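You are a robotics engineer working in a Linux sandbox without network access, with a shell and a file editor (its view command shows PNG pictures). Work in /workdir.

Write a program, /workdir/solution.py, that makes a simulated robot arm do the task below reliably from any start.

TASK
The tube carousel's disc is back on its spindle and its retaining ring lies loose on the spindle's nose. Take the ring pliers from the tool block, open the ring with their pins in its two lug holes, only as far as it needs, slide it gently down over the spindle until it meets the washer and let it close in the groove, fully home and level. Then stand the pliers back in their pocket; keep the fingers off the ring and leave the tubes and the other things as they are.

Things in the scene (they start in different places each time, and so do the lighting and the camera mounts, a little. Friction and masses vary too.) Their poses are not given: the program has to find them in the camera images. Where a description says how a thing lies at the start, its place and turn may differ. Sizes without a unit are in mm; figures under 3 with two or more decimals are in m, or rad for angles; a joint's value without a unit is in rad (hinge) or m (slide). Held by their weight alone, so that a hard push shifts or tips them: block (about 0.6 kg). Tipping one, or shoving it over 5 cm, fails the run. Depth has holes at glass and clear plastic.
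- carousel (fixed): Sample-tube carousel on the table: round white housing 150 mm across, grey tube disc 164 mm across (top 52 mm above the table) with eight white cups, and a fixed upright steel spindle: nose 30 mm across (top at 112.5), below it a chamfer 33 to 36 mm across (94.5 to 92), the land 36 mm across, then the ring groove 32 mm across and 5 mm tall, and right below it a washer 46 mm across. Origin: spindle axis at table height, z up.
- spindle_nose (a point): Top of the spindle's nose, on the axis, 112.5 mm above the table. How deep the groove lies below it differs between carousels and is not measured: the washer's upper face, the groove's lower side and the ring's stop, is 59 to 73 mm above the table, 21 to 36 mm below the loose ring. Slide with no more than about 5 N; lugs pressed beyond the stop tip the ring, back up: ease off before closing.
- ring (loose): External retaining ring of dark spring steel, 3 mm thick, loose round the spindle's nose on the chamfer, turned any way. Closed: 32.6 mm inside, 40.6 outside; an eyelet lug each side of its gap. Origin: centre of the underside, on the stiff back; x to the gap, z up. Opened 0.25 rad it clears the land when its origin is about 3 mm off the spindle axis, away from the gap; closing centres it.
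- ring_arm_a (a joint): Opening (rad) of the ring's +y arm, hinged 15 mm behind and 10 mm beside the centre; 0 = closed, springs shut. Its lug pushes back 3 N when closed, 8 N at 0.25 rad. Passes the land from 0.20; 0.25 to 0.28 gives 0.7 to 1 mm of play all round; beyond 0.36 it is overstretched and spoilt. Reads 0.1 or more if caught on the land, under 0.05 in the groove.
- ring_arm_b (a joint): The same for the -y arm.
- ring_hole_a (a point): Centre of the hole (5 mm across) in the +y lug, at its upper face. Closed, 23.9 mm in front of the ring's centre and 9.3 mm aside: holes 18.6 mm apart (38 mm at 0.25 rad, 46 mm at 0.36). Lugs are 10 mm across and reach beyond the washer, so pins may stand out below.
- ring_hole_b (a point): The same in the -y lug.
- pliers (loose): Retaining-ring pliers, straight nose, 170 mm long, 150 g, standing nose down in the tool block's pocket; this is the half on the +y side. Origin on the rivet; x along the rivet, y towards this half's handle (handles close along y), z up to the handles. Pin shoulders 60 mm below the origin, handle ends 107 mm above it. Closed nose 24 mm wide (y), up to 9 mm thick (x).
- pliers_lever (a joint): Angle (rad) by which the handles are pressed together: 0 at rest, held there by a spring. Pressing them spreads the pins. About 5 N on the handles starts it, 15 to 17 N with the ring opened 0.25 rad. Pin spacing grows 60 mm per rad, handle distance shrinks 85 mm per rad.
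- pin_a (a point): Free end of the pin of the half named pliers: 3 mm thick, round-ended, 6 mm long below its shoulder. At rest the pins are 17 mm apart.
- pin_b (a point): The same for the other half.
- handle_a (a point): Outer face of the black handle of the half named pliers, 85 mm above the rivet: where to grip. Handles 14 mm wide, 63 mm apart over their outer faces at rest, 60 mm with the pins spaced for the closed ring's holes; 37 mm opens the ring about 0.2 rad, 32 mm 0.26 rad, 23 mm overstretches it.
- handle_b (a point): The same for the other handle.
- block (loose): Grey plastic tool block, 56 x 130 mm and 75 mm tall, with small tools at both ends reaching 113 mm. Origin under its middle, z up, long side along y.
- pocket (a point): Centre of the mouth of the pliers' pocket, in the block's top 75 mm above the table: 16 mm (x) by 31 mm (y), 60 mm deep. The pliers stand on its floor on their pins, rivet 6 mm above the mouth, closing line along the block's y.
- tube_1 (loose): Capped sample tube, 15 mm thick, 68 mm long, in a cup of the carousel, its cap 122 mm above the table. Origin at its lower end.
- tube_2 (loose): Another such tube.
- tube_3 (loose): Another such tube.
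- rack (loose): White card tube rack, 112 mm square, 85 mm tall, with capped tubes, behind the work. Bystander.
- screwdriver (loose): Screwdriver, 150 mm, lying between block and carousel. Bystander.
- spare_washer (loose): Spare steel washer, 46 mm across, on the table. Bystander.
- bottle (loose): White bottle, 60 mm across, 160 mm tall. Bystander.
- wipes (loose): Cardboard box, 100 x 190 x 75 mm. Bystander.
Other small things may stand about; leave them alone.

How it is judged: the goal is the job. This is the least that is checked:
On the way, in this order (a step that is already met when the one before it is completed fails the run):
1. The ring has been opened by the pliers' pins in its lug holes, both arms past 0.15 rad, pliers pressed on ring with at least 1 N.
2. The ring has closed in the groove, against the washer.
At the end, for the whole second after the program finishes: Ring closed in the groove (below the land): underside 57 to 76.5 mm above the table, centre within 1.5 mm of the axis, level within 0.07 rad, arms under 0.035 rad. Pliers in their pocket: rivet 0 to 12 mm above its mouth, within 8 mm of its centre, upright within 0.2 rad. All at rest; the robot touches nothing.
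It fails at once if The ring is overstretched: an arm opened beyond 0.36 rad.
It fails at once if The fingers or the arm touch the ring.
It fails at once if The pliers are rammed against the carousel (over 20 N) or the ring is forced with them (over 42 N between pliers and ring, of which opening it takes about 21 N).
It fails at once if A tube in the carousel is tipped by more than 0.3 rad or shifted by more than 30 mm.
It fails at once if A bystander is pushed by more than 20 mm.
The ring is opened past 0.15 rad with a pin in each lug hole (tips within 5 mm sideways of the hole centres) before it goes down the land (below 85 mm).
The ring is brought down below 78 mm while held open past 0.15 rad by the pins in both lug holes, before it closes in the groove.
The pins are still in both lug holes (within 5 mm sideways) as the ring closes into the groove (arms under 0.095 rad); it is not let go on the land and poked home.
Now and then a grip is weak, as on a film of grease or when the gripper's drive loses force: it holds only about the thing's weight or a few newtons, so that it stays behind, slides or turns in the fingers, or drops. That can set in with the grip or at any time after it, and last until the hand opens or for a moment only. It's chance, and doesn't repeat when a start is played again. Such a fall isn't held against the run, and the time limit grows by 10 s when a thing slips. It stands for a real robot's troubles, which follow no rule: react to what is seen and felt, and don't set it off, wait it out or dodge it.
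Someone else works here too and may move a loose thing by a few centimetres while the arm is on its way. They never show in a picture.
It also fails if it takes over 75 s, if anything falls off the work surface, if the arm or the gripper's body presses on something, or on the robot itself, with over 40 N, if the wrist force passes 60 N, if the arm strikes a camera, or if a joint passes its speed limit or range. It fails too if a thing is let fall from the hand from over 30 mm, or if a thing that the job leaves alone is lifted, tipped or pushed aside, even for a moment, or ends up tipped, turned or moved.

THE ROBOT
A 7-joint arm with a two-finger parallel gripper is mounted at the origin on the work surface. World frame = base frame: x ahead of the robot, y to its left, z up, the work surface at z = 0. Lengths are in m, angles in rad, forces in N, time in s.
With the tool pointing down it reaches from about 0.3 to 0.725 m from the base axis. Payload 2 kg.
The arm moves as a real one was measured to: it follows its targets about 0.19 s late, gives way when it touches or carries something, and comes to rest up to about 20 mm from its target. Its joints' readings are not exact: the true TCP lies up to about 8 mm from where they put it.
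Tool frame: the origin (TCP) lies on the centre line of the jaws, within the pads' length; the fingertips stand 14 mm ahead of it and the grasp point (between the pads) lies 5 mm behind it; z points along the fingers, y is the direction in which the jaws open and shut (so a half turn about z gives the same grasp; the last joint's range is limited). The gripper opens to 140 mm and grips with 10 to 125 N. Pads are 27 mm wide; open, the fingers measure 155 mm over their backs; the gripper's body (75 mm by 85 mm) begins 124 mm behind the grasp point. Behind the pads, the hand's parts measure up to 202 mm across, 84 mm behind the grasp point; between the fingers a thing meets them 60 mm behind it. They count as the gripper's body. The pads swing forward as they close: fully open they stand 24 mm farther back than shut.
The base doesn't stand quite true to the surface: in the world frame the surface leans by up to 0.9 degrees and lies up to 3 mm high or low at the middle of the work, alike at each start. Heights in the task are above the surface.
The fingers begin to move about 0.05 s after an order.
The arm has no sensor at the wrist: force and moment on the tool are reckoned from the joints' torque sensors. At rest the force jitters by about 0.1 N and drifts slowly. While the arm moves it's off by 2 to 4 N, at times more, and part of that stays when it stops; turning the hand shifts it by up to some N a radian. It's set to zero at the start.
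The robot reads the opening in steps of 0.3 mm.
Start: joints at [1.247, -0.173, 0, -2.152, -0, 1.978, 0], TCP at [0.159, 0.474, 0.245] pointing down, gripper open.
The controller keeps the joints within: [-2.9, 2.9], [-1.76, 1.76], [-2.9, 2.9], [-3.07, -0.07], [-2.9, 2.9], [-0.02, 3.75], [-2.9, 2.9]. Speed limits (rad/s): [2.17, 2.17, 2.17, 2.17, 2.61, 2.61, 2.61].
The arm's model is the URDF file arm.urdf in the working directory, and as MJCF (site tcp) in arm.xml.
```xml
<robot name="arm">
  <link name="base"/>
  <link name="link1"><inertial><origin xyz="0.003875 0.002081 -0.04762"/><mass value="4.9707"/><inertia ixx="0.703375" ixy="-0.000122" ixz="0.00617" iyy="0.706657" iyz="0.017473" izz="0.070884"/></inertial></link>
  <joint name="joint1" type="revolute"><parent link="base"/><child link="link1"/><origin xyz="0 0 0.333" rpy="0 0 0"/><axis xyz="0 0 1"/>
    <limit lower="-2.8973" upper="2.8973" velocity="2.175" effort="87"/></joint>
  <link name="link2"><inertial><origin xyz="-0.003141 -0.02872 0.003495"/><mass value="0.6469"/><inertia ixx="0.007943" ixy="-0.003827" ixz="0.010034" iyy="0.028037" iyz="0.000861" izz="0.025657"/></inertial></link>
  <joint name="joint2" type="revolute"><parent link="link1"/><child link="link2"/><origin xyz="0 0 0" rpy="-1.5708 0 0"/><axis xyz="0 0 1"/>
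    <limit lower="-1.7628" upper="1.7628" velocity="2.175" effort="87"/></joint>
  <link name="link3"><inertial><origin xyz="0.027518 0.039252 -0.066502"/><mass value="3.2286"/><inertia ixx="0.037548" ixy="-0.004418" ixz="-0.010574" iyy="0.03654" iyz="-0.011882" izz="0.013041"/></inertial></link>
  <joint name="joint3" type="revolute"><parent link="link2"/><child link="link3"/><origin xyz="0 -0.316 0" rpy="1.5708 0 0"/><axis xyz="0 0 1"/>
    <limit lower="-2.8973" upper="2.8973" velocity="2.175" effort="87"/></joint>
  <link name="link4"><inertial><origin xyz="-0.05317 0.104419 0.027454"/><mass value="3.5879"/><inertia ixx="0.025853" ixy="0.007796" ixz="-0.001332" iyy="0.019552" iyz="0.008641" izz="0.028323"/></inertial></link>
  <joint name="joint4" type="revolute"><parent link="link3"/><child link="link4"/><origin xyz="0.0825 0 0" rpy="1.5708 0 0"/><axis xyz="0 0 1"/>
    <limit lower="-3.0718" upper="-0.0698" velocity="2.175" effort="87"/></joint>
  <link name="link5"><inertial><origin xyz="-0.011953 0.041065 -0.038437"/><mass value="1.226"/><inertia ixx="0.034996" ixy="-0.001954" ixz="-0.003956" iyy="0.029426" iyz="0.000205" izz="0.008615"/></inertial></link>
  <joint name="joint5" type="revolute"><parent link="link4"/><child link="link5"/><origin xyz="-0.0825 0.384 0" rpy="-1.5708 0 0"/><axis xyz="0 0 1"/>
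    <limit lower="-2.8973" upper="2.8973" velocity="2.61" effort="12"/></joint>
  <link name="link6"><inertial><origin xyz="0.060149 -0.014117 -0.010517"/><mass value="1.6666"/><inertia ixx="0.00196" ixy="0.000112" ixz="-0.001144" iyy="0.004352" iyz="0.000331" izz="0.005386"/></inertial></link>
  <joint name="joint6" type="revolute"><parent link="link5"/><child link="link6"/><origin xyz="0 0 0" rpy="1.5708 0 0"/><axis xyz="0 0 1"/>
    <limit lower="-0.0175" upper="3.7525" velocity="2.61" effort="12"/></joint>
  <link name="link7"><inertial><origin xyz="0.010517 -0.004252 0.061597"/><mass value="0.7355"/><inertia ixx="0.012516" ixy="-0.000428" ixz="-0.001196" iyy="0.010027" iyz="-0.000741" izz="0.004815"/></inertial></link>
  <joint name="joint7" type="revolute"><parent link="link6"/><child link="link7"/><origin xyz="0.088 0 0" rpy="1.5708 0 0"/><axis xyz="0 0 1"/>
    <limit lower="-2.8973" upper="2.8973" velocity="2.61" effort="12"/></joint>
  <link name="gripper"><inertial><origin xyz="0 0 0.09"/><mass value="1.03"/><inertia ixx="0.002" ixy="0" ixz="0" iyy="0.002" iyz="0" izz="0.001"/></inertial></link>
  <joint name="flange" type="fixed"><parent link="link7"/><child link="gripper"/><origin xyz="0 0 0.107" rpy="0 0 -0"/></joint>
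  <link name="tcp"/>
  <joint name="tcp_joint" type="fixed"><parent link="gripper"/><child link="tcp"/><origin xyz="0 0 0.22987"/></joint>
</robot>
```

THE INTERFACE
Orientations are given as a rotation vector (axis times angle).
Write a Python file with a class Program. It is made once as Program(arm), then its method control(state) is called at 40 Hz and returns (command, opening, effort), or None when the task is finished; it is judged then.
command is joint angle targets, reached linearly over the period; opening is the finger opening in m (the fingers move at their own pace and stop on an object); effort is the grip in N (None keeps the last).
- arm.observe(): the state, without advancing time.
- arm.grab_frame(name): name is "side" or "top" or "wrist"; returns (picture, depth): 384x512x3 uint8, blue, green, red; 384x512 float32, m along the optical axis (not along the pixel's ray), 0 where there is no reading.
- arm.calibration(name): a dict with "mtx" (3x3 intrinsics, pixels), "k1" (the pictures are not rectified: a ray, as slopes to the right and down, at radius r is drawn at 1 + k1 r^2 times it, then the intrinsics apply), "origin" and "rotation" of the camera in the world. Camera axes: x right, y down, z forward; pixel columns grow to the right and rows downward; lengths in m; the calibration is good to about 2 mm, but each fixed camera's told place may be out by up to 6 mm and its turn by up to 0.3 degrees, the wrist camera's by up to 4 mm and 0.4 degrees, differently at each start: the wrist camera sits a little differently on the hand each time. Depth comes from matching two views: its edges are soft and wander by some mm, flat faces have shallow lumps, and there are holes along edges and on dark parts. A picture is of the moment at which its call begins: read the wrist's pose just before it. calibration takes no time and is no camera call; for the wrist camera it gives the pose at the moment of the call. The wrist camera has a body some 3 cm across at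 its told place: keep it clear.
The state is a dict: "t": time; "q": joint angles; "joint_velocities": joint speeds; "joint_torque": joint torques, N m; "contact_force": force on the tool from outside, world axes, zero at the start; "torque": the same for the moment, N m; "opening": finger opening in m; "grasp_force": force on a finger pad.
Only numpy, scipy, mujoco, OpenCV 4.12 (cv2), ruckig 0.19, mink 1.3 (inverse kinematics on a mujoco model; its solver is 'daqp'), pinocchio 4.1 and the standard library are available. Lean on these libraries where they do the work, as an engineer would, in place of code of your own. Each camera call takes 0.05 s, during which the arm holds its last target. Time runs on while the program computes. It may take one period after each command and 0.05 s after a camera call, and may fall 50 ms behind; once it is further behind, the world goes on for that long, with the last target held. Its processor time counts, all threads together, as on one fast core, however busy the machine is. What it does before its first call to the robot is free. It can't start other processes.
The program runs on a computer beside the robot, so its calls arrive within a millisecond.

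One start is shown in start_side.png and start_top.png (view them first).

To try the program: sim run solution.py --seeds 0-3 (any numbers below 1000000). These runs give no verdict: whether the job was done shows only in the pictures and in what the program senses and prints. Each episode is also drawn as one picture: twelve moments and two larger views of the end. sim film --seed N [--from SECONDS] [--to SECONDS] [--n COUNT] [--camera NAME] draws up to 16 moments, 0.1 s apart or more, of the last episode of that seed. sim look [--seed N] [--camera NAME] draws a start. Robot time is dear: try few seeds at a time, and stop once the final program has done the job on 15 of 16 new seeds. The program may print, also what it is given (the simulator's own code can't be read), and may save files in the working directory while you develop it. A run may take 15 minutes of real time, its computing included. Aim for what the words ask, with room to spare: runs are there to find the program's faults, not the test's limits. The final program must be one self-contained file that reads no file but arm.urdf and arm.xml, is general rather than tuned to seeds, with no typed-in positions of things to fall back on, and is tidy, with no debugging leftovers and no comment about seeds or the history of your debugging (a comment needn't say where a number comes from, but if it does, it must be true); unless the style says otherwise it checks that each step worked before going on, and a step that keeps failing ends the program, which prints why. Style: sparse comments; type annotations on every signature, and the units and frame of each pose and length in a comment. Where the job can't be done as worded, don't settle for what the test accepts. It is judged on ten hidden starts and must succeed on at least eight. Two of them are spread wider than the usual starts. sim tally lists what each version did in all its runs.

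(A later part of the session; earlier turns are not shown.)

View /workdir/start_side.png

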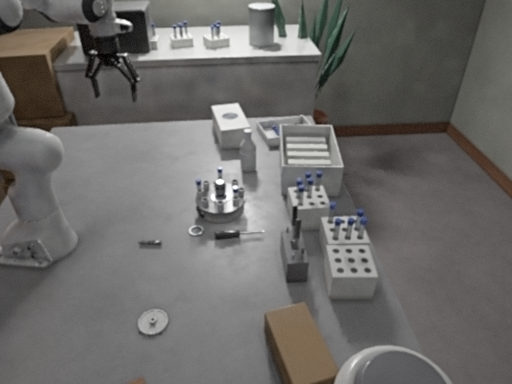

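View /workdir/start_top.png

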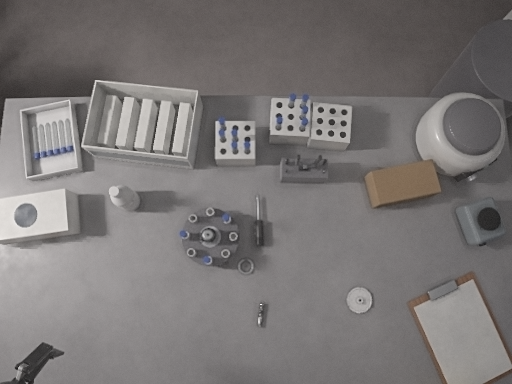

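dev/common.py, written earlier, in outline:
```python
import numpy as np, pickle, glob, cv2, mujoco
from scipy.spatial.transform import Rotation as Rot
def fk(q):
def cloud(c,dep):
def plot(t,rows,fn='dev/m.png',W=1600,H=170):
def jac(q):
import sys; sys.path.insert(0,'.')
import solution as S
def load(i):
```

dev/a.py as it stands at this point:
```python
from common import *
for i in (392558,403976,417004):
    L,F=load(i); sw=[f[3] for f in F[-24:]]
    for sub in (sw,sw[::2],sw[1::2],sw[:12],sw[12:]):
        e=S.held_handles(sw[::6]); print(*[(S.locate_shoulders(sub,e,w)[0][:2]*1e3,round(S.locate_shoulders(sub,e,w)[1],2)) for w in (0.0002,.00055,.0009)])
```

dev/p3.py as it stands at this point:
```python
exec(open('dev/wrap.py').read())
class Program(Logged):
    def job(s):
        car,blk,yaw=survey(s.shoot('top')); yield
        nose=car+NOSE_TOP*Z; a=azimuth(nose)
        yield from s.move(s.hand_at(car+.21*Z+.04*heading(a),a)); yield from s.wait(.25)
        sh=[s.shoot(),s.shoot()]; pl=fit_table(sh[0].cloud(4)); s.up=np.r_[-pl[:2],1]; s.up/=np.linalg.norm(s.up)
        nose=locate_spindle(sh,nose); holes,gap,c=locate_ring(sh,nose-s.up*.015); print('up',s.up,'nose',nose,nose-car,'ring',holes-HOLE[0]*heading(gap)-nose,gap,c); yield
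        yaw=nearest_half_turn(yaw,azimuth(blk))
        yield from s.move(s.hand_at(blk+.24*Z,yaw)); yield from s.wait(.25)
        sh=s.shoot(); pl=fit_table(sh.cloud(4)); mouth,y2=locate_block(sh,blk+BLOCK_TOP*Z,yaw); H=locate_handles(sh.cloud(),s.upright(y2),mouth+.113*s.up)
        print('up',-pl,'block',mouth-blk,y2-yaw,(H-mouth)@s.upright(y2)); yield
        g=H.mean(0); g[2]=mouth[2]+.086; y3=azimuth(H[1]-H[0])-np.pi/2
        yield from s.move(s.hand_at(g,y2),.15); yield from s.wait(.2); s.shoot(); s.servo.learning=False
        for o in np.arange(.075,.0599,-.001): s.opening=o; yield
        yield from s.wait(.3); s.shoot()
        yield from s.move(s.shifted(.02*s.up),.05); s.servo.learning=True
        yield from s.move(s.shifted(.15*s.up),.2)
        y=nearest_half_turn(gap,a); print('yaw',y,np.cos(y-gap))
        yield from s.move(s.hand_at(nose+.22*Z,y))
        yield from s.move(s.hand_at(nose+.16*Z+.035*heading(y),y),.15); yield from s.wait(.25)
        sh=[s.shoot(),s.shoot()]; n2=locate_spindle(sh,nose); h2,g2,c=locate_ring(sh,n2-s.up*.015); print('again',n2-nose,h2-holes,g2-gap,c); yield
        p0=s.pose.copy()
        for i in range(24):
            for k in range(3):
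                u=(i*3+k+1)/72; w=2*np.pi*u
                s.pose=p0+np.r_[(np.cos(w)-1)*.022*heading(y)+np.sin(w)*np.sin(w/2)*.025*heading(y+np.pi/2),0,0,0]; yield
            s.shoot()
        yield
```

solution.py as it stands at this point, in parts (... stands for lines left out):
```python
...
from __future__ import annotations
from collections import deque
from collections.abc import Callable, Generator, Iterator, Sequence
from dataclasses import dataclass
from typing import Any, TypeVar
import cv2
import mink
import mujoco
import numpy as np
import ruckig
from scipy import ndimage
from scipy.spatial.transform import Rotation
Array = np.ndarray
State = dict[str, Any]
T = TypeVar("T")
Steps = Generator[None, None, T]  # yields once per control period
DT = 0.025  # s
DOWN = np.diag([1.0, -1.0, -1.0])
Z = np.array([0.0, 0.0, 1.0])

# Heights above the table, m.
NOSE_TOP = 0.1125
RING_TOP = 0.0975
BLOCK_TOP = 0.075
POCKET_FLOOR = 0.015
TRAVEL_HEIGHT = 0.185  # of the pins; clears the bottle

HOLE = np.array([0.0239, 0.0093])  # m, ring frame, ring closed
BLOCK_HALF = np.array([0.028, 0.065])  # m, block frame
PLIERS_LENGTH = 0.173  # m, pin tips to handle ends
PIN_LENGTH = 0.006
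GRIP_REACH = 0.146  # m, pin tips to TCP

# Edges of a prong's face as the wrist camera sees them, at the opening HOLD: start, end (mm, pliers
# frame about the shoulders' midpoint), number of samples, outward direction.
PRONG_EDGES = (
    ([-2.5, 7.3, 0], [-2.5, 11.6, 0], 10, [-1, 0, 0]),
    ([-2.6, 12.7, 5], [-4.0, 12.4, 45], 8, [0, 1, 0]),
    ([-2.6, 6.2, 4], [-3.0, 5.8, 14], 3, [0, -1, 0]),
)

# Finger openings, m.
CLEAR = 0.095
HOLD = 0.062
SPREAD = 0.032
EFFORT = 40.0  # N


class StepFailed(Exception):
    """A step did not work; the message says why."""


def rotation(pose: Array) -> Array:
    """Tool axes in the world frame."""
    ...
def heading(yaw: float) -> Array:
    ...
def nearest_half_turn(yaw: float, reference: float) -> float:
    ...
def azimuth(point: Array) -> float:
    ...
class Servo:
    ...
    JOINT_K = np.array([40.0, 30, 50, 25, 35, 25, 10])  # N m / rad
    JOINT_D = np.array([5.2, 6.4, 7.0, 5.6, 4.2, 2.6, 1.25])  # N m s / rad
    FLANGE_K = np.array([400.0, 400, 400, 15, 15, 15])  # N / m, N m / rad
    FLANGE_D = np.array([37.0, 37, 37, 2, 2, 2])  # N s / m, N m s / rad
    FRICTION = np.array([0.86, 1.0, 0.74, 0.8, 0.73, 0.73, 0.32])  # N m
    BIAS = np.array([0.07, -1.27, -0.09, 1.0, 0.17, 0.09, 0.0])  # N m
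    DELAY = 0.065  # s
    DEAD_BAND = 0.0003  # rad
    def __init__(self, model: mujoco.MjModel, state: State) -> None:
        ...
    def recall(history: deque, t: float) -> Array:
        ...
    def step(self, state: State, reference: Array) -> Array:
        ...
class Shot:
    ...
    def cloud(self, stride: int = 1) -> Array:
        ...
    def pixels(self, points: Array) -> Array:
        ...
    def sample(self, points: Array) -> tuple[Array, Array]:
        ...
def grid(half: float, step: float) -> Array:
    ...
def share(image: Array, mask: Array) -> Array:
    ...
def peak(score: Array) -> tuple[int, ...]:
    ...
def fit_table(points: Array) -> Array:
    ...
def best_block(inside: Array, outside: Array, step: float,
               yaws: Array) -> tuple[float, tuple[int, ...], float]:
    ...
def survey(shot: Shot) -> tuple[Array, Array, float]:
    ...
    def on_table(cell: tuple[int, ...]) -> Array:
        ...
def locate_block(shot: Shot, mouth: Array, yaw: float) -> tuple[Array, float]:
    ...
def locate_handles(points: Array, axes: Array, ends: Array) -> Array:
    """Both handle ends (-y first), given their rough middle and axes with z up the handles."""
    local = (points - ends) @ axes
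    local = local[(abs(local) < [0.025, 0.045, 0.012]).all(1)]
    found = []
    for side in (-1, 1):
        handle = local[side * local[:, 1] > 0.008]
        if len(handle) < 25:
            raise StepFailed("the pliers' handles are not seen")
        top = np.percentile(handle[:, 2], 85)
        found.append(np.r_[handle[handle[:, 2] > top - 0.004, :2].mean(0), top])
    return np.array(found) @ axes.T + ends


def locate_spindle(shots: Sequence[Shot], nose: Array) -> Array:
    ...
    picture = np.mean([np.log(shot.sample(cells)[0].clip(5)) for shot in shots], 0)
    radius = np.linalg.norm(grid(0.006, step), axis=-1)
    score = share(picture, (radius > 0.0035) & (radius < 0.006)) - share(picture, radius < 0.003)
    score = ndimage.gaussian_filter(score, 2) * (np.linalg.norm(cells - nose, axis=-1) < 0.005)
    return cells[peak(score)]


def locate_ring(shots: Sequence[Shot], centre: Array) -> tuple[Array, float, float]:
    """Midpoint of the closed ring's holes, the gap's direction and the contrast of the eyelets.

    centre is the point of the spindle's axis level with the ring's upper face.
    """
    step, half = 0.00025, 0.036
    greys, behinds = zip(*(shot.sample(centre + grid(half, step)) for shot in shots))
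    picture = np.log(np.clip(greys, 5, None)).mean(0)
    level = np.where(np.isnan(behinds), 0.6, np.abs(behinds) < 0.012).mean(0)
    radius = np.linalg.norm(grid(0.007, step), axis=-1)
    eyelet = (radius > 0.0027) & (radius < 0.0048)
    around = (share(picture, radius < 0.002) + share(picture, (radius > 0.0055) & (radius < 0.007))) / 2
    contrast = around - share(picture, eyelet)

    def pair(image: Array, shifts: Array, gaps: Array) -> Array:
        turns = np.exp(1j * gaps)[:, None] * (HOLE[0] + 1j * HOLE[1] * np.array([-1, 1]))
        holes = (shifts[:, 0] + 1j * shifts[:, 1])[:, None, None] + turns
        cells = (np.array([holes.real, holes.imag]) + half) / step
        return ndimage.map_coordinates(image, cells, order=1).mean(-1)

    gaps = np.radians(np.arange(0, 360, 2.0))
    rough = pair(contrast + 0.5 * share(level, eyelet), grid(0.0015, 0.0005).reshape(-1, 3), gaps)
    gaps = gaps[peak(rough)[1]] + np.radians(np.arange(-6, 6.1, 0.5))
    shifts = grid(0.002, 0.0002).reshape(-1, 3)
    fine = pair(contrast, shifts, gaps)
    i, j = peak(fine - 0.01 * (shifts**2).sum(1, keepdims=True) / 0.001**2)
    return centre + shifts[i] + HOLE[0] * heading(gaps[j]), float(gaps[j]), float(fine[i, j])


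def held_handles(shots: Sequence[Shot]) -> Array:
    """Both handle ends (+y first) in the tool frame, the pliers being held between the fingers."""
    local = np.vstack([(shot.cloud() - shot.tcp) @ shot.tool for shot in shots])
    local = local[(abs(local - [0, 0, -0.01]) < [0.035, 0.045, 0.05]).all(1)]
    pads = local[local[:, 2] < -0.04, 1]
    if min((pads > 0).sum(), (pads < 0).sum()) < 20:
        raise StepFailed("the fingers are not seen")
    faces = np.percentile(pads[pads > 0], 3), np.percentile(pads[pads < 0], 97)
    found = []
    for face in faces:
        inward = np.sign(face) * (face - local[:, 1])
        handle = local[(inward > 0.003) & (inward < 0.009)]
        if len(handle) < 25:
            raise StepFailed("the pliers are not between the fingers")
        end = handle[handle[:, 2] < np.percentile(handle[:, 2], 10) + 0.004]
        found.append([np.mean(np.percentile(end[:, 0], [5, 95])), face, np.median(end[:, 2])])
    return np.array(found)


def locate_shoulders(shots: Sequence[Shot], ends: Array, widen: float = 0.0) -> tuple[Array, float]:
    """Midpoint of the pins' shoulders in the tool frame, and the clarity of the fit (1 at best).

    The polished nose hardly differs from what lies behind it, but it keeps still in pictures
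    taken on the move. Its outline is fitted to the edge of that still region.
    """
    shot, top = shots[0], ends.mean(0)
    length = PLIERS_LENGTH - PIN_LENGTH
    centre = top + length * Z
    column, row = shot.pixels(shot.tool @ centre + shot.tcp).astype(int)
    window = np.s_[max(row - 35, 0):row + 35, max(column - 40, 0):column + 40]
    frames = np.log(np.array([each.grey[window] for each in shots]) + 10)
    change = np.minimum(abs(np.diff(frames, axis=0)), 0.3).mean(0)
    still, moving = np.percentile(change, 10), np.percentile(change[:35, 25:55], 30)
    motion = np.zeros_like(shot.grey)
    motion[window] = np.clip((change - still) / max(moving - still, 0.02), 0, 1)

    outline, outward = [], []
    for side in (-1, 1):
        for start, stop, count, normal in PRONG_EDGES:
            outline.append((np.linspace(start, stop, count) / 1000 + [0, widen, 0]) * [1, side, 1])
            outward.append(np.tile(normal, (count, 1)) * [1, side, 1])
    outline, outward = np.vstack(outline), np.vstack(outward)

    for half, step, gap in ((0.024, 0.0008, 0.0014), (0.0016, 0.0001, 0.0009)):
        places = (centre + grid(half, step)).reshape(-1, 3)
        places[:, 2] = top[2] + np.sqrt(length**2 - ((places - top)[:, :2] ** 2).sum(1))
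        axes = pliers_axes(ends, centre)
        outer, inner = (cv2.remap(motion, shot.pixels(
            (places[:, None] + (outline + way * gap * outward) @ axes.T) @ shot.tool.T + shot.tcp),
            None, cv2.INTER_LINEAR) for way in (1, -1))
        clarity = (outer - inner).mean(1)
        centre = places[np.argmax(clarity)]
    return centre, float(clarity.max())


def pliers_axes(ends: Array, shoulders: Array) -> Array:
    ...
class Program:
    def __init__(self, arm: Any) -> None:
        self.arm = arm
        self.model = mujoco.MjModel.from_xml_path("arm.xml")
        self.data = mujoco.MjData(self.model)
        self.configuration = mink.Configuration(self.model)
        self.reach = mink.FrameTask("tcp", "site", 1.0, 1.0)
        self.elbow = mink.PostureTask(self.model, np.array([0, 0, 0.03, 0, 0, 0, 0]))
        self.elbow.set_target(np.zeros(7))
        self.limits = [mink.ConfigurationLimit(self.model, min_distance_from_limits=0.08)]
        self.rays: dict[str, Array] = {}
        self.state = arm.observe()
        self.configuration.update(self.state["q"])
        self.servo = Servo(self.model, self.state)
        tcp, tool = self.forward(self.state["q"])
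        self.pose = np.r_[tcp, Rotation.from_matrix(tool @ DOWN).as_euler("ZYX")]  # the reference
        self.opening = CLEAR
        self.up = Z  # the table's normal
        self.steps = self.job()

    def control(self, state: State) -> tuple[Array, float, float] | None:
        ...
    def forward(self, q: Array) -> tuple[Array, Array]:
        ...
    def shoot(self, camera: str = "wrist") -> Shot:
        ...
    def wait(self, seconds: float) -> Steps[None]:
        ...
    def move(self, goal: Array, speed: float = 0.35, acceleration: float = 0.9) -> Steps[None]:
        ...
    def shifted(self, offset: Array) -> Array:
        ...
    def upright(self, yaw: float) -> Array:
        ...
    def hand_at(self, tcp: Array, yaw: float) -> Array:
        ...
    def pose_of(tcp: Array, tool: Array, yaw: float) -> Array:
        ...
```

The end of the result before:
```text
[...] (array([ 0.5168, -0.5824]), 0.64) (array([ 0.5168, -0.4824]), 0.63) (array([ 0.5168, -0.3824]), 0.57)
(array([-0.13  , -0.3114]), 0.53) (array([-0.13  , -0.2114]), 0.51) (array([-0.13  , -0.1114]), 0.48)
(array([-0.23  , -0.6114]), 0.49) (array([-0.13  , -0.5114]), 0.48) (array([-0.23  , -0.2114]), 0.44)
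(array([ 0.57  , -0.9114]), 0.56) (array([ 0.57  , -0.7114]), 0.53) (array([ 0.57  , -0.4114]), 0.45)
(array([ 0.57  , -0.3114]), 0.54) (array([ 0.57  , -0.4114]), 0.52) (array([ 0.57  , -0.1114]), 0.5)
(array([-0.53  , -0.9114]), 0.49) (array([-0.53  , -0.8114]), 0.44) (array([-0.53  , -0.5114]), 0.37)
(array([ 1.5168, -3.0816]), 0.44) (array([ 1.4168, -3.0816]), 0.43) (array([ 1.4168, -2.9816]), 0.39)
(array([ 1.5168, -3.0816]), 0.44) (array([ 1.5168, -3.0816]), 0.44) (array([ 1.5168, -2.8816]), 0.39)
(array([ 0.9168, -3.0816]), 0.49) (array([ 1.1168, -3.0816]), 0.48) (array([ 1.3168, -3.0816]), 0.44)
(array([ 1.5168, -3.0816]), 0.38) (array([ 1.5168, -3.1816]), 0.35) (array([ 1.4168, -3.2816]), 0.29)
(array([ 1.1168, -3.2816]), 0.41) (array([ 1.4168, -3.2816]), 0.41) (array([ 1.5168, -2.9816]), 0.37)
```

```bash
cd /workdir; cat > dev/a.py <<'E'
from common import *
for i in (392558,403976,417004):
    L,F=load(i); print(i)
    for t,c,w,s in F[5:]:
        g=s.grey[182:191,236:255]; m=np.clip(np.median(g)*.8-g,0,None); v,u=np.indices(g.shape)
        try: e=S.held_handles([s]).ravel()*1e3
        except Exception as x: e=x
        print(round(t,2),round((m*u).sum()/m.sum(),2),round((m*v).sum()/m.sum(),2),e) if round(t*40)%2==0 or t<F[8][0] else 0
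L,F=load(403976)
g=lambda k:np.array([l[k] for l in L]); t=g('t')
plot(t,[('e',np.array([fk(a)[0]-fk(b)[0] for a,b in zip(g('q'),g('due'))])),('v',g('joint_velocities')),('f',g('contact_force')),('gf',g('grasp_force')),('op',np.c_[g('op'),g('opening')].clip(0,.07))])
E
python dev/a.py
```

View /workdir/dev/m.png

```text
392558
8.1 8.72 3.82 [ -2.0902  32.1111 -23.9845  -0.6946 -26.8509 -25.8137]
13.35 7.29 5.81 [ -1.293   32.6443 -24.478   -0.7284 -26.3544 -25.7463]
13.4 7.15 5.04 [ -1.9187  32.1501 -24.2354  -1.167  -27.1607 -25.7196]
13.55 7.18 5.08 [ -1.7623  32.5049 -24.3773  -0.3911 -26.9245 -25.7991]
13.8 6.4 5.41 [ -1.8309  32.0815 -24.2212  -1.3244 -27.1766 -25.3654]
14.05 7.28 5.25 [ -1.7637  32.7339 -24.3234  -0.6419 -26.6993 -25.4892]
14.3 7.31 5.11 [ -1.6511  32.3506 -24.3987  -0.8444 -27.0485 -25.6663]
14.55 7.24 5.16 [ -1.6531  32.1468 -24.1165  -0.9127 -26.9603 -25.6715]
14.8 7.44 5.01 [ -1.5863  32.0958 -24.3991  -0.5457 -26.6343 -25.5845]
15.05 8.19 3.66 [ -1.7559  32.1078 -24.2226  -0.6864 -26.1327 -25.4335]
15.3 8.53 2.09 [ -2.1997  32.5289 -24.1265  -0.2544 -26.3377 -25.4597]
15.55 7.54 4.1 [ -1.718   32.1209 -24.0831  -0.5895 -26.6259 -25.7288]
15.8 7.42 5.07 [ -1.5602  32.1896 -24.0478  -0.8028 -26.2369 -25.7069]
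16.05 7.23 5.14 [ -1.4455  32.6039 -24.3067  -0.896  -27.1512 -25.6834]
16.3 7.26 5.12 [ -1.8536  32.3859 -24.2064  -1.0431 -27.2998 -25.6604]
403976
5.78 9.5 2.56 [ -0.2727  28.8284 -23.847    0.3223 -30.6137 -24.2532]
9.97 9.29 4.99 [ -0.2191  28.7914 -24.1022  -0.0992 -30.6167 -24.1817]
10.03 9.2 5.02 [ -0.1636  28.9124 -23.9524  -0.0085 -30.7369 -23.9204]
10.3 8.51 5.38 [ -0.1642  28.9402 -23.8708   0.0213 -30.9243 -24.0372]
10.55 9.46 5.05 [ -0.6107  28.7265 -23.7944   0.17   -30.6551 -24.384 ]
10.8 9.44 5.12 [ -0.0729  29.0608 -23.8695  -0.1733 -30.6786 -23.9701]
11.05 9.46 4.99 [ -0.697   28.8583 -23.769   -0.1369 -30.6984 -24.2712]
11.3 9.59 4.16 [ -0.1611  29.1759 -24.1633  -0.059  -30.6371 -24.3955]
11.55 9.2 4.26 [ -0.2888  28.5002 -24.0055  -0.1067 -30.4724 -23.7652]
11.8 9.3 4.8 [ -0.1235  28.5217 -23.7455  -0.5988 -30.4855 -23.7513]
12.05 9.73 3.6 [ -0.3189  28.8311 -23.9521   0.3016 -30.4697 -24.0216]
12.3 9.26 5.0 [ -0.5717  28.8713 -23.7635  -0.2818 -30.8664 -23.8898]
12.55 9.04 4.99 [  0.2463  28.625  -23.8768  -0.354  -30.6094 -24.1055]
12.8 9.21 5.07 [ -0.273   28.7721 -23.7656  -0.4124 -31.0549 -23.9174]
13.05 9.18 5.04 [ -0.1995  28.796  -23.9995  -0.6924 -30.5463 -24.0948]
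417004
7.63 11.1 2.7 [ -1.4528  29.5023 -24.6806  -0.7492 -30.2322 -26.142 ]
12.56 9.49 5.38 [ -1.7419  29.7575 -24.5448  -1.4374 -29.8006 -25.9529]
12.61 9.93 5.16 [ -1.3656  29.7912 -24.6236  -1.22   -29.4778 -25.7494]
12.76 10.24 5.27 [ -1.8506  29.8105 -24.5685  -1.6923 -29.9327 -25.8551]
13.01 9.52 4.91 [ -1.477   29.5382 -24.3277  -1.5851 -30.1303 -25.7351]
13.26 9.86 5.0 [ -1.4754  29.6638 -24.4646  -1.2741 -29.7727 -25.9613]
13.51 8.08 4.76 [ -1.8064  29.3829 -24.4277  -1.5492 -29.7308 -25.7745]
13.76 10.16 3.72 [ -1.4833  29.6329 -24.38     0.0192 -29.9994 -26.0849]
14.01 9.93 5.37 [ -1.5313  29.7283 -24.6774  -1.2515 -30.1103 -25.7788]
14.26 10.68 4.32 [ -1.41    29.6908 -24.6018  -1.2429 -29.9945 -25.7033]
14.51 10.98 2.35 [ -1.7547  29.6956 -24.5437  -1.6603 -30.1574 -25.6692]
14.76 10.71 3.93 [ -1.9053  29.3692 -24.2841  -1.5864 -29.9618 -25.7659]
15.01 10.59 4.22 [ -1.7175  29.3193 -24.6391  -1.3354 -29.8891 -25.7351]
15.26 8.62 4.0 [ -1.7178  29.7944 -24.3157  -1.1088 -30.0679 -25.7655]
15.51 10.07 5.27 [ -1.4646  29.7423 -24.6945  -1.5183 -30.1631 -25.8938]
```

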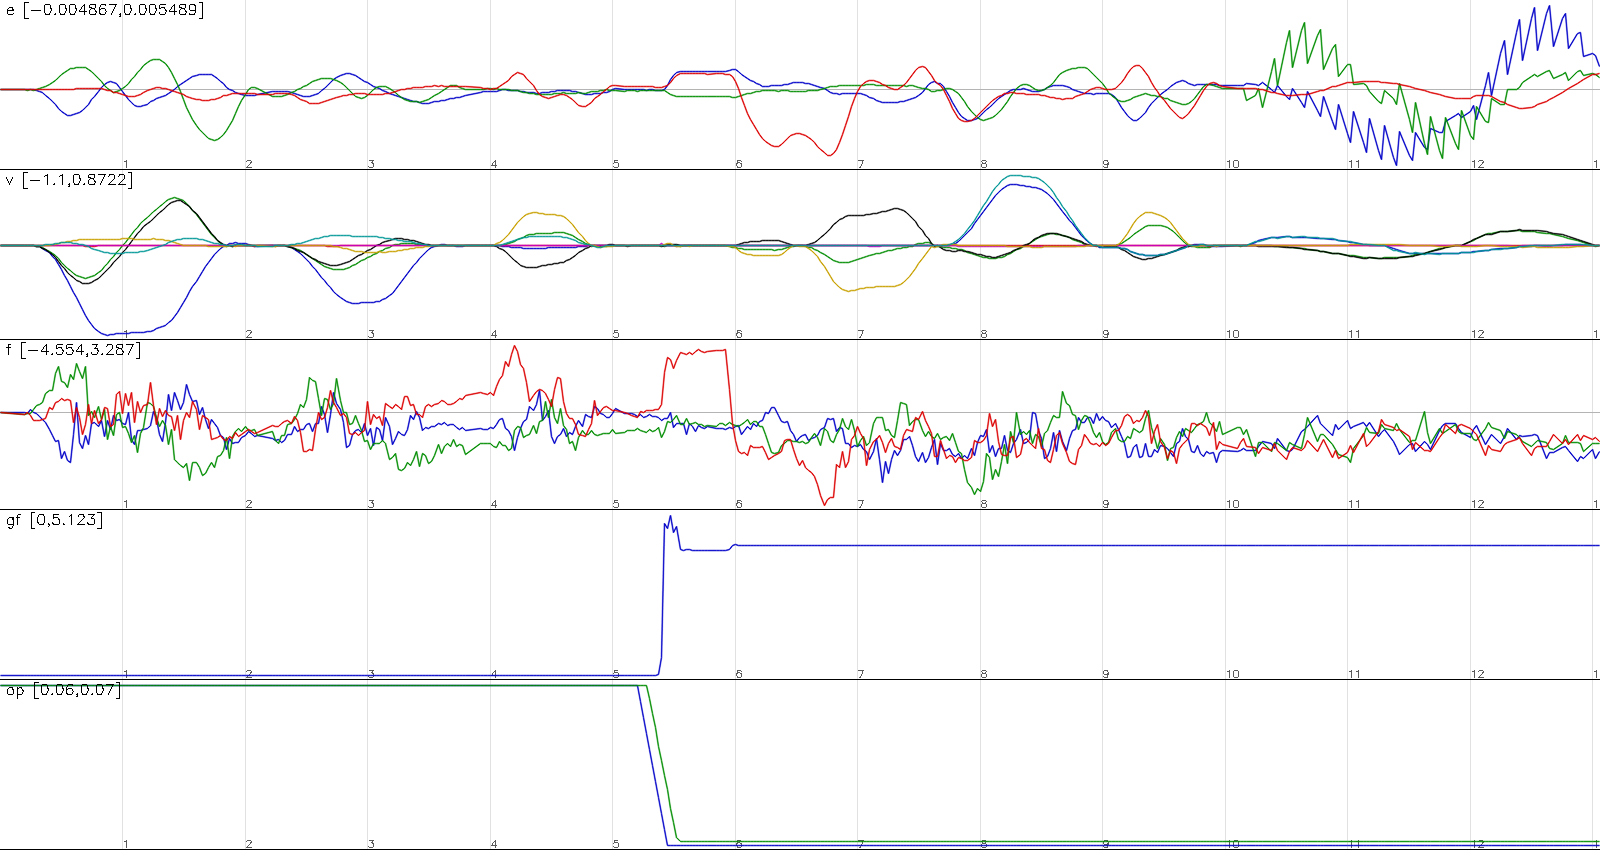

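```bash
cd /workdir; python - <<'E'
s=open('solution.py').read()
s=s.replace(", widen: float = 0.0","").replace("(np.linspace(start, stop, count) / 1000 + [0, widen, 0])","np.linspace(start, stop, count) / 1000").replace("[-2.6, 12.7, 5], [-4.0, 12.4, 45]","[-2.6, 12.5, 5], [-4.0, 12.3, 45]")
s=s.replace('''def locate_ring(shots: Sequence[Shot], centre: Array) -> tuple[Array, float, float]:''','''def locate_ring(shots: Sequence[Shot], centre: Array, gap: float | None = None) -> tuple[Array, float, float]:''')
s=s.replace("gaps = np.radians(np.arange(0, 360, 2.0))","gaps = np.radians(np.arange(0, 360, 2.0)) if gap is None else gap + np.radians(np.arange(-8, 9, 2.0))")
s=s.replace('''def held_handles''','''def pad_faces(local: Array) -> tuple[float, float]:
    """Tool y of the two pads' inner faces (+y first), from a point cloud in the tool frame."""
    pads = local[(abs(local - [0, 0, -0.05]) < [0.025, 0.065, 0.01]).all(1), 1]
    if min((pads > 0).sum(), (pads < 0).sum()) < 10:
        raise StepFailed("the fingers are not seen")
    return np.percentile(pads[pads > 0], 3), np.percentile(pads[pads < 0], 97)


def held_handles''')
a=s.index("    pads = local[local[:, 2] < -0.04"); b=s.index("    found = []\n    for face")
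s=s[:a]+s[b:].replace("for face in faces","for face in pad_faces(local)")
s=s.replace('''        self.steps = self.job()''','''        self.shoulders = (GRIP_REACH - PIN_LENGTH) * Z  # of the held pliers, tool frame, at the opening HOLD
        self.held_axes = DOWN  # of the held pliers, tool frame
        self.steps = self.job()''')
s=s.replace('#JOB','''    def pliers_at(self, shoulders: Array, yaw: float) -> Array:
        """Pose that holds the pliers upright with their shoulders' midpoint at the given place."""
        tool = self.upright(yaw) @ self.held_axes.T
        return self.pose_of(shoulders - tool @ self.held_shoulders(), tool, yaw)

    def held_shoulders(self) -> Array:
        return self.shoulders + np.interp(self.opening, *PLIERS_ADVANCE) * Z

    def shoulders_now(self) -> Array:
        tcp, tool = self.forward(self.state["q"])
        return tcp + tool @ self.held_shoulders()

    def look(self, count: int = 1) -> Steps[list[Shot]]:
        yield from self.wait(0.25)
        return [self.shoot() for _ in range(count)]

    def level(self, shot: Shot) -> None:
        """Take the table's normal from a wrist picture; the arm's errors tilt it from place to place."""
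        normal = np.r_[-fit_table(shot.cloud(4))[:2], 1]
        self.up = normal / np.linalg.norm(normal)

    def travel(self, goal: Array, height: float) -> Steps[None]:
        """Go to a pose by way of the given TCP height, drawing the arm in where that is out of reach."""
        for end in (self.pose, goal):
            corner = end.copy()
            corner[2] = max(height, end[2])
            corner[:2] *= min(1.0, TRAVEL_REACH / np.linalg.norm(corner[:2]))
            yield from self.move(corner)
        yield from self.move(goal, 0.2)

    def press(self, distance: float, speed: float, force: float) -> Steps[bool]:
        """Lower the hand until it meets the force (N) or has gone the distance; True on contact."""
        self.servo.learning = False
        forces = deque([self.state["contact_force"] @ self.up] * 3, 3)
        free = forces[0]
        for _ in range(round(distance / speed / DT)):
            self.pose = self.shifted(-speed * DT * self.up)
            yield
            forces.append(self.state["contact_force"] @ self.up)
            if np.mean(forces) - free > force + 1.5 or self.lag() > force / 600:
                return True
        return False

    def lag(self) -> float:
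        """How far the hand is held up above where it should be."""
        return float((self.forward(self.state["q"])[0] - self.forward(self.servo.due)[0]) @ self.up)

    def job(self) -> Steps[None]:
        carousel, block, self.block_yaw = survey(self.shoot("top"))
        self.nose, self.mouth = carousel + NOSE_TOP * Z, block + BLOCK_TOP * Z
        self.block_yaw = nearest_half_turn(self.block_yaw, azimuth(block))
        yield
        yield from self.inspect_ring()
        yield from self.fetch_pliers()
        yield from self.go_to_ring()
        yield from self.find_pins()
        yield from self.insert_pins()
        yield from self.fit_ring()
        yield from self.stow_pliers()

    def inspect_ring(self) -> Steps[None]:
        yaw = azimuth(self.nose)
        yield from self.move(self.hand_at(self.nose + 0.1 * Z + 0.04 * heading(yaw), yaw))
        shots = yield from self.look(2)
        self.level(shots[0])
        self.spindle_up = self.up
        self.find_ring(shots)
        yield

    def find_ring(self, shots: Sequence[Shot]) -> None:
        self.nose = locate_spindle(shots, self.nose)
        self.holes, self.gap, contrast = locate_ring(shots, self.nose - (NOSE_TOP - RING_TOP) * self.up)
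        print('ring', self.nose, self.gap, contrast)

    def fetch_pliers(self) -> Steps[None]:
        yield from self.move(self.hand_at(self.mouth + 0.165 * Z, self.block_yaw))
        shot, = yield from self.look()
        self.level(shot)
        self.block_up = self.up
        self.mouth, self.block_yaw = locate_block(shot, self.mouth, self.block_yaw)
        ends = locate_handles(shot.cloud(), self.upright(self.block_yaw), self.mouth + 0.113 * self.up)
        jaws = np.mean(pad_faces((shot.cloud() - shot.tcp) @ shot.tool))
        print('jaws', jaws)
        yield
        tcp = ends.mean(0) - (PLIERS_LENGTH - GRIP_REACH) * self.up - jaws * shot.tool[:, 1]
        yield from self.move(self.hand_at(tcp, self.block_yaw), 0.15)
        yield from self.wait(0.15)
        self.servo.learning = False
        for self.opening in np.linspace(0.075, HOLD, 14):
            yield
        yield from self.wait(0.25)
        yield from self.move(self.shifted(0.012 * self.up), 0.04)
        self.servo.learning = True
        yield from self.move(self.shifted(0.095 * self.up), 0.15)

    def go_to_ring(self) -> Steps[None]:
        self.up = self.spindle_up
        yaw = nearest_half_turn(self.gap, azimuth(self.nose))
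        yield from self.travel(self.pliers_at(self.nose + 0.022 * self.up - 0.03 * heading(yaw), yaw),
                               TRAVEL_HEIGHT + GRIP_REACH)

    def find_pins(self) -> Steps[None]:
        yaw, shots = self.pose[3], []
        start = self.pose.copy()
        for i in range(1, 55):
            along = 0.032 * (1 - np.cos(np.pi * i / 54))
            aside = 0.008 * np.sin(2 * np.pi * i / 54) * np.sin(np.pi * i / 54)
            self.pose = start + np.r_[along * heading(yaw) + aside * heading(yaw + np.pi / 2), 0, 0, 0]
            yield
            if i % 3 == 0 and 3 < i < 51:
                shots.append(self.shoot())
        still = yield from self.look(2)
        ends = held_handles(still)
        self.shoulders, clarity = locate_shoulders(shots + still[:1], ends)
        self.held_axes = pliers_axes(ends, self.shoulders)
        print('pins', ends.ravel(), self.shoulders, clarity, self.held_axes[:, 2], self.held_axes[:, 0])
        self.level(still[0])
        self.find_ring(still)
        yield

    def insert_pins(self) -> Steps[None]:
        yaw = nearest_half_turn(self.gap, self.pose[3])
        yield from self.move(self.pliers_at(self.holes + 0.027 * self.up + 0.008 * heading(yaw), yaw), 0.1, 0.5)
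        shots = yield from self.look(3)
        centre = self.holes - HOLE[0] * heading(self.gap)
        holes, self.gap, contrast = locate_ring(shots, centre, self.gap)
        print('final', holes - self.holes, self.gap, contrast)
        self.nose = self.nose + holes - self.holes
        self.holes = holes
        yaw = nearest_half_turn(self.gap, yaw)
        yield
        yield from self.move(self.pliers_at(self.holes + 0.022 * self.up, yaw), 0.03, 0.2)
        yield from self.move(self.pliers_at(self.holes + 0.009 * self.up, yaw), 0.02, 0.2)
        yield from self.look()
        hit = yield from self.press(0.013, 0.008, 1.5)
        print('insert', hit, (self.shoulders_now() - self.holes) @ self.upright(yaw))
        yield from self.look()

    def work_pliers(self, height: float, opening: float, seconds: float) -> Steps[None]:
        """Change the opening, keeping the shoulders at the height and the ring about the spindle."""
        yaw = nearest_half_turn(self.gap, self.pose[3])
        for self.opening in np.linspace(self.opening, opening, round(seconds / DT)):
            inward = np.interp(self.opening, [SPREAD, 0.057], [0.004, 0.0])
            self.pose = self.pliers_at(self.holes + height * self.up - inward * heading(self.gap), yaw)
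            yield
        yield from self.wait(0.2)

    def fit_ring(self) -> Steps[None]:
        height = (self.shoulders_now() - self.holes) @ self.up
        yield from self.move(self.pliers_at(self.holes + height * self.up, self.pose[3]), 0.02, 0.2)
        yield from self.work_pliers(height, SPREAD, 2.0)
        print('spread', self.state['opening'], self.state['grasp_force'])
        yield from self.look(2)
        hit = yield from self.press(0.045, 0.008, 3.0)
        height = (self.shoulders_now() - self.holes) @ self.up
        print('slide', hit, height)
        self.shoot()
        yield from self.move(self.shifted((height + 0.0005 - (self.pose[:3] + rotation(self.pose) @ self.held_shoulders() - self.holes) @ self.up) * self.up), 0.02, 0.2)
        yield from self.look()
        yield from self.work_pliers(height + 0.0005, HOLD, 2.0)
        yield from self.look()
        yield from self.move(self.shifted(0.01 * self.up), 0.015, 0.2)
        self.servo.learning = True
        yield from self.move(self.pliers_at(self.holes + 0.03 * self.up, self.pose[3]), 0.08, 0.5)
        yield from self.move(self.pliers_at(self.nose + 0.018 * self.up + 0.036 * heading(self.pose[3]), self.pose[3]), 0.1, 0.5)
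        yield from self.look(2)

    def stow_pliers(self) -> Steps[None]:
        self.up = self.block_up
        yaw = self.block_yaw
        yield from self.travel(self.pliers_at(self.mouth + 0.06 * self.up + 0.02 * heading(yaw), yaw),
                               TRAVEL_HEIGHT + GRIP_REACH)
        shot, = yield from self.look()
        mouth, yaw = locate_block(shot, self.mouth, yaw)
        print('block', mouth - self.mouth, yaw - self.block_yaw)
        self.mouth = mouth
        yield
        yield from self.move(self.pliers_at(self.mouth + 0.05 * self.up, yaw), 0.1, 0.5)
        yield from self.move(self.pliers_at(self.mouth + 0.012 * self.up, yaw), 0.08, 0.5)
        yield from self.look()
        hit = yield from self.press(0.075, 0.03, 3.0)
        print('stow', hit, (self.shoulders_now() - self.mouth) @ self.upright(yaw))
        self.pose = self.shifted(self.lag() * self.up)
        yield from self.wait(0.2)
        for self.opening in np.linspace(HOLD, 0.07, 12):
            yield
        self.opening = CLEAR
        yield from self.wait(0.3)
        self.servo.learning = True
        yield from self.move(self.shifted(0.07 * self.up), 0.15)
        shot, = yield from self.look()
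        print('end', (locate_handles(shot.cloud(), self.upright(yaw), self.mouth + 0.113 * self.up) - self.mouth) @ self.upright(yaw))
''')
s=s.replace("EFFORT = 40.0  # N","""EFFORT = 40.0  # N
# Opening against how far the pads' swing and the handles' roll carry the shoulders forward, m.
PLIERS_ADVANCE = ([0.032, 0.042, 0.052, HOLD], [0.0044, 0.0037, 0.0022, 0.0])""")
s=s.replace("HOLE = np","TRAVEL_REACH = 0.67  # m from the base axis, at that height\n\nHOLE = np",1).replace("clears the bottle\n\n","clears the bottle\n")
open('solution.py','w').write(s)
E
cat > dev/run.py <<'E'
exec(open('dev/wrap.py').read())
Program=Logged
E
cat > dev/show.py <<'E'
from common import *
L,F=load(sys.argv[1]); t0=float(sys.argv[2]) if len(sys.argv)>2 else 0; t1=float(sys.argv[3]) if len(sys.argv)>3 else 99
L=[l for l in L if t0<l['t']<t1]
g=lambda k:np.array([l[k] for l in L]); t=g('t'); P=np.array([fk(a)[0] for a in g('q')])
last=''
for l in L:
    k=l['tag'].split('/',1)[-1]
    if k!=last: print(round(l['t'],1),k,end='; '); last=k
plot(t,[('z',np.c_[P[:,2],g('pose')[:,2]]),('e',(P-np.array([fk(b)[0] for b in g('due')])).clip(-.006,.006)),('f',g('contact_force')),('gf',g('grasp_force')),('op',np.c_[g('op'),g('opening')].clip(0,.07))],H=200)
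o=[]
for tt,c,w,s in F:
    if t0<tt<t1 and c=='wrist' and not w.endswith('find_pins') and (not o or tt-lt>.2):
        I=zoom(s.grey[135:215,207:287]**.7,5,10**.7,np.percentile(s.grey[135:215,207:287],99)**.7); cv2.putText(I,f'{tt:.1f} {w[4:]}',(5,15),0,.5,255); o.append(I); lt=tt
while len(o)%4: o.append(o[0]*0)
cv2.imwrite('dev/m1.png',np.vstack([np.hstack(o[i:i+4]) for i in range(0,len(o),4)]))
E
sim run dev/run.py --seeds 2; python dev/show.py 403976 10
```

View /workdir/dev/m.png

View /workdir/dev/m1.png

```text
seed 2: ran (42.02 s, 0.34 s of it while the program computed)
  peaks (forces smoothed over 0.04 s; joint_speed as a share of its limit): {'wrist_N': 4.71, 'joint_speed': 0.51}
  printed:
    ring [0.4861 0.0963 0.1133] 2.600540585471551 0.6302924156188965
    jaws -0.0005612249345623363
    pins [ 0.      0.0299 -0.0252 -0.0008 -0.0318 -0.0258] [ 0.0021 -0.0028  0.1415] 0.37550100684165955 [-0.015   0.0108 -0.9998] [ 0.9998 -0.0137 -0.0151]
    ring [0.487  0.0917 0.1134] 2.5918139392115793 0.627139151096344
    final [-0.0001  0.      0.    ] 2.600540585471551 0.5499561429023743
    insert False [-0.0003 -0.0001 -0.0024]
    spread 0.032482 14.185311163309962
    slide True -0.03391280198036452
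    block [ 0.     -0.004  -0.0002] 0.014999999999999458
    stow True [ 0.0016  0.0011 -0.056 ]
    end [[ 0.005  -0.0284  0.1121]
     [ 0.0055  0.0263  0.1123]]
    id 403976
seed 2 drawn, picture: /workdir/pics/film_9_2.png
1 run
10.0 find_pins; 12.1 find_pins/look/wait; 12.4 find_pins; 12.6 insert_pins/move; 13.4 insert_pins/look/wait; 13.6 insert_pins; 13.8 insert_pins/move; 15.4 insert_pins/look/wait; 15.6 insert_pins/press; 17.3 insert_pins/look/wait; 17.6 fit_ring/move; 18.0 fit_ring/work_pliers; 20.0 fit_ring/work_pliers/wait; 20.2 fit_ring/look/wait; 20.4 fit_ring/press; 24.8 fit_ring/move; 25.3 fit_ring/look/wait; 25.6 fit_ring/work_pliers; 27.6 fit_ring/work_pliers/wait; 27.8 fit_ring/look/wait; 28.1 fit_ring/move; 31.0 fit_ring/look/wait; 31.3 stow_pliers/travel/move; 34.2 stow_pliers/look/wait; 34.4 stow_pliers; 34.5 stow_pliers/move; 36.0 stow_pliers/look/wait; 36.2 stow_pliers/press; 38.7 stow_pliers/wait; 38.9 stow_pliers; 39.2 stow_pliers/wait; 39.5 stow_pliers/move; 40.3 stow_pliers/look/wait;
```

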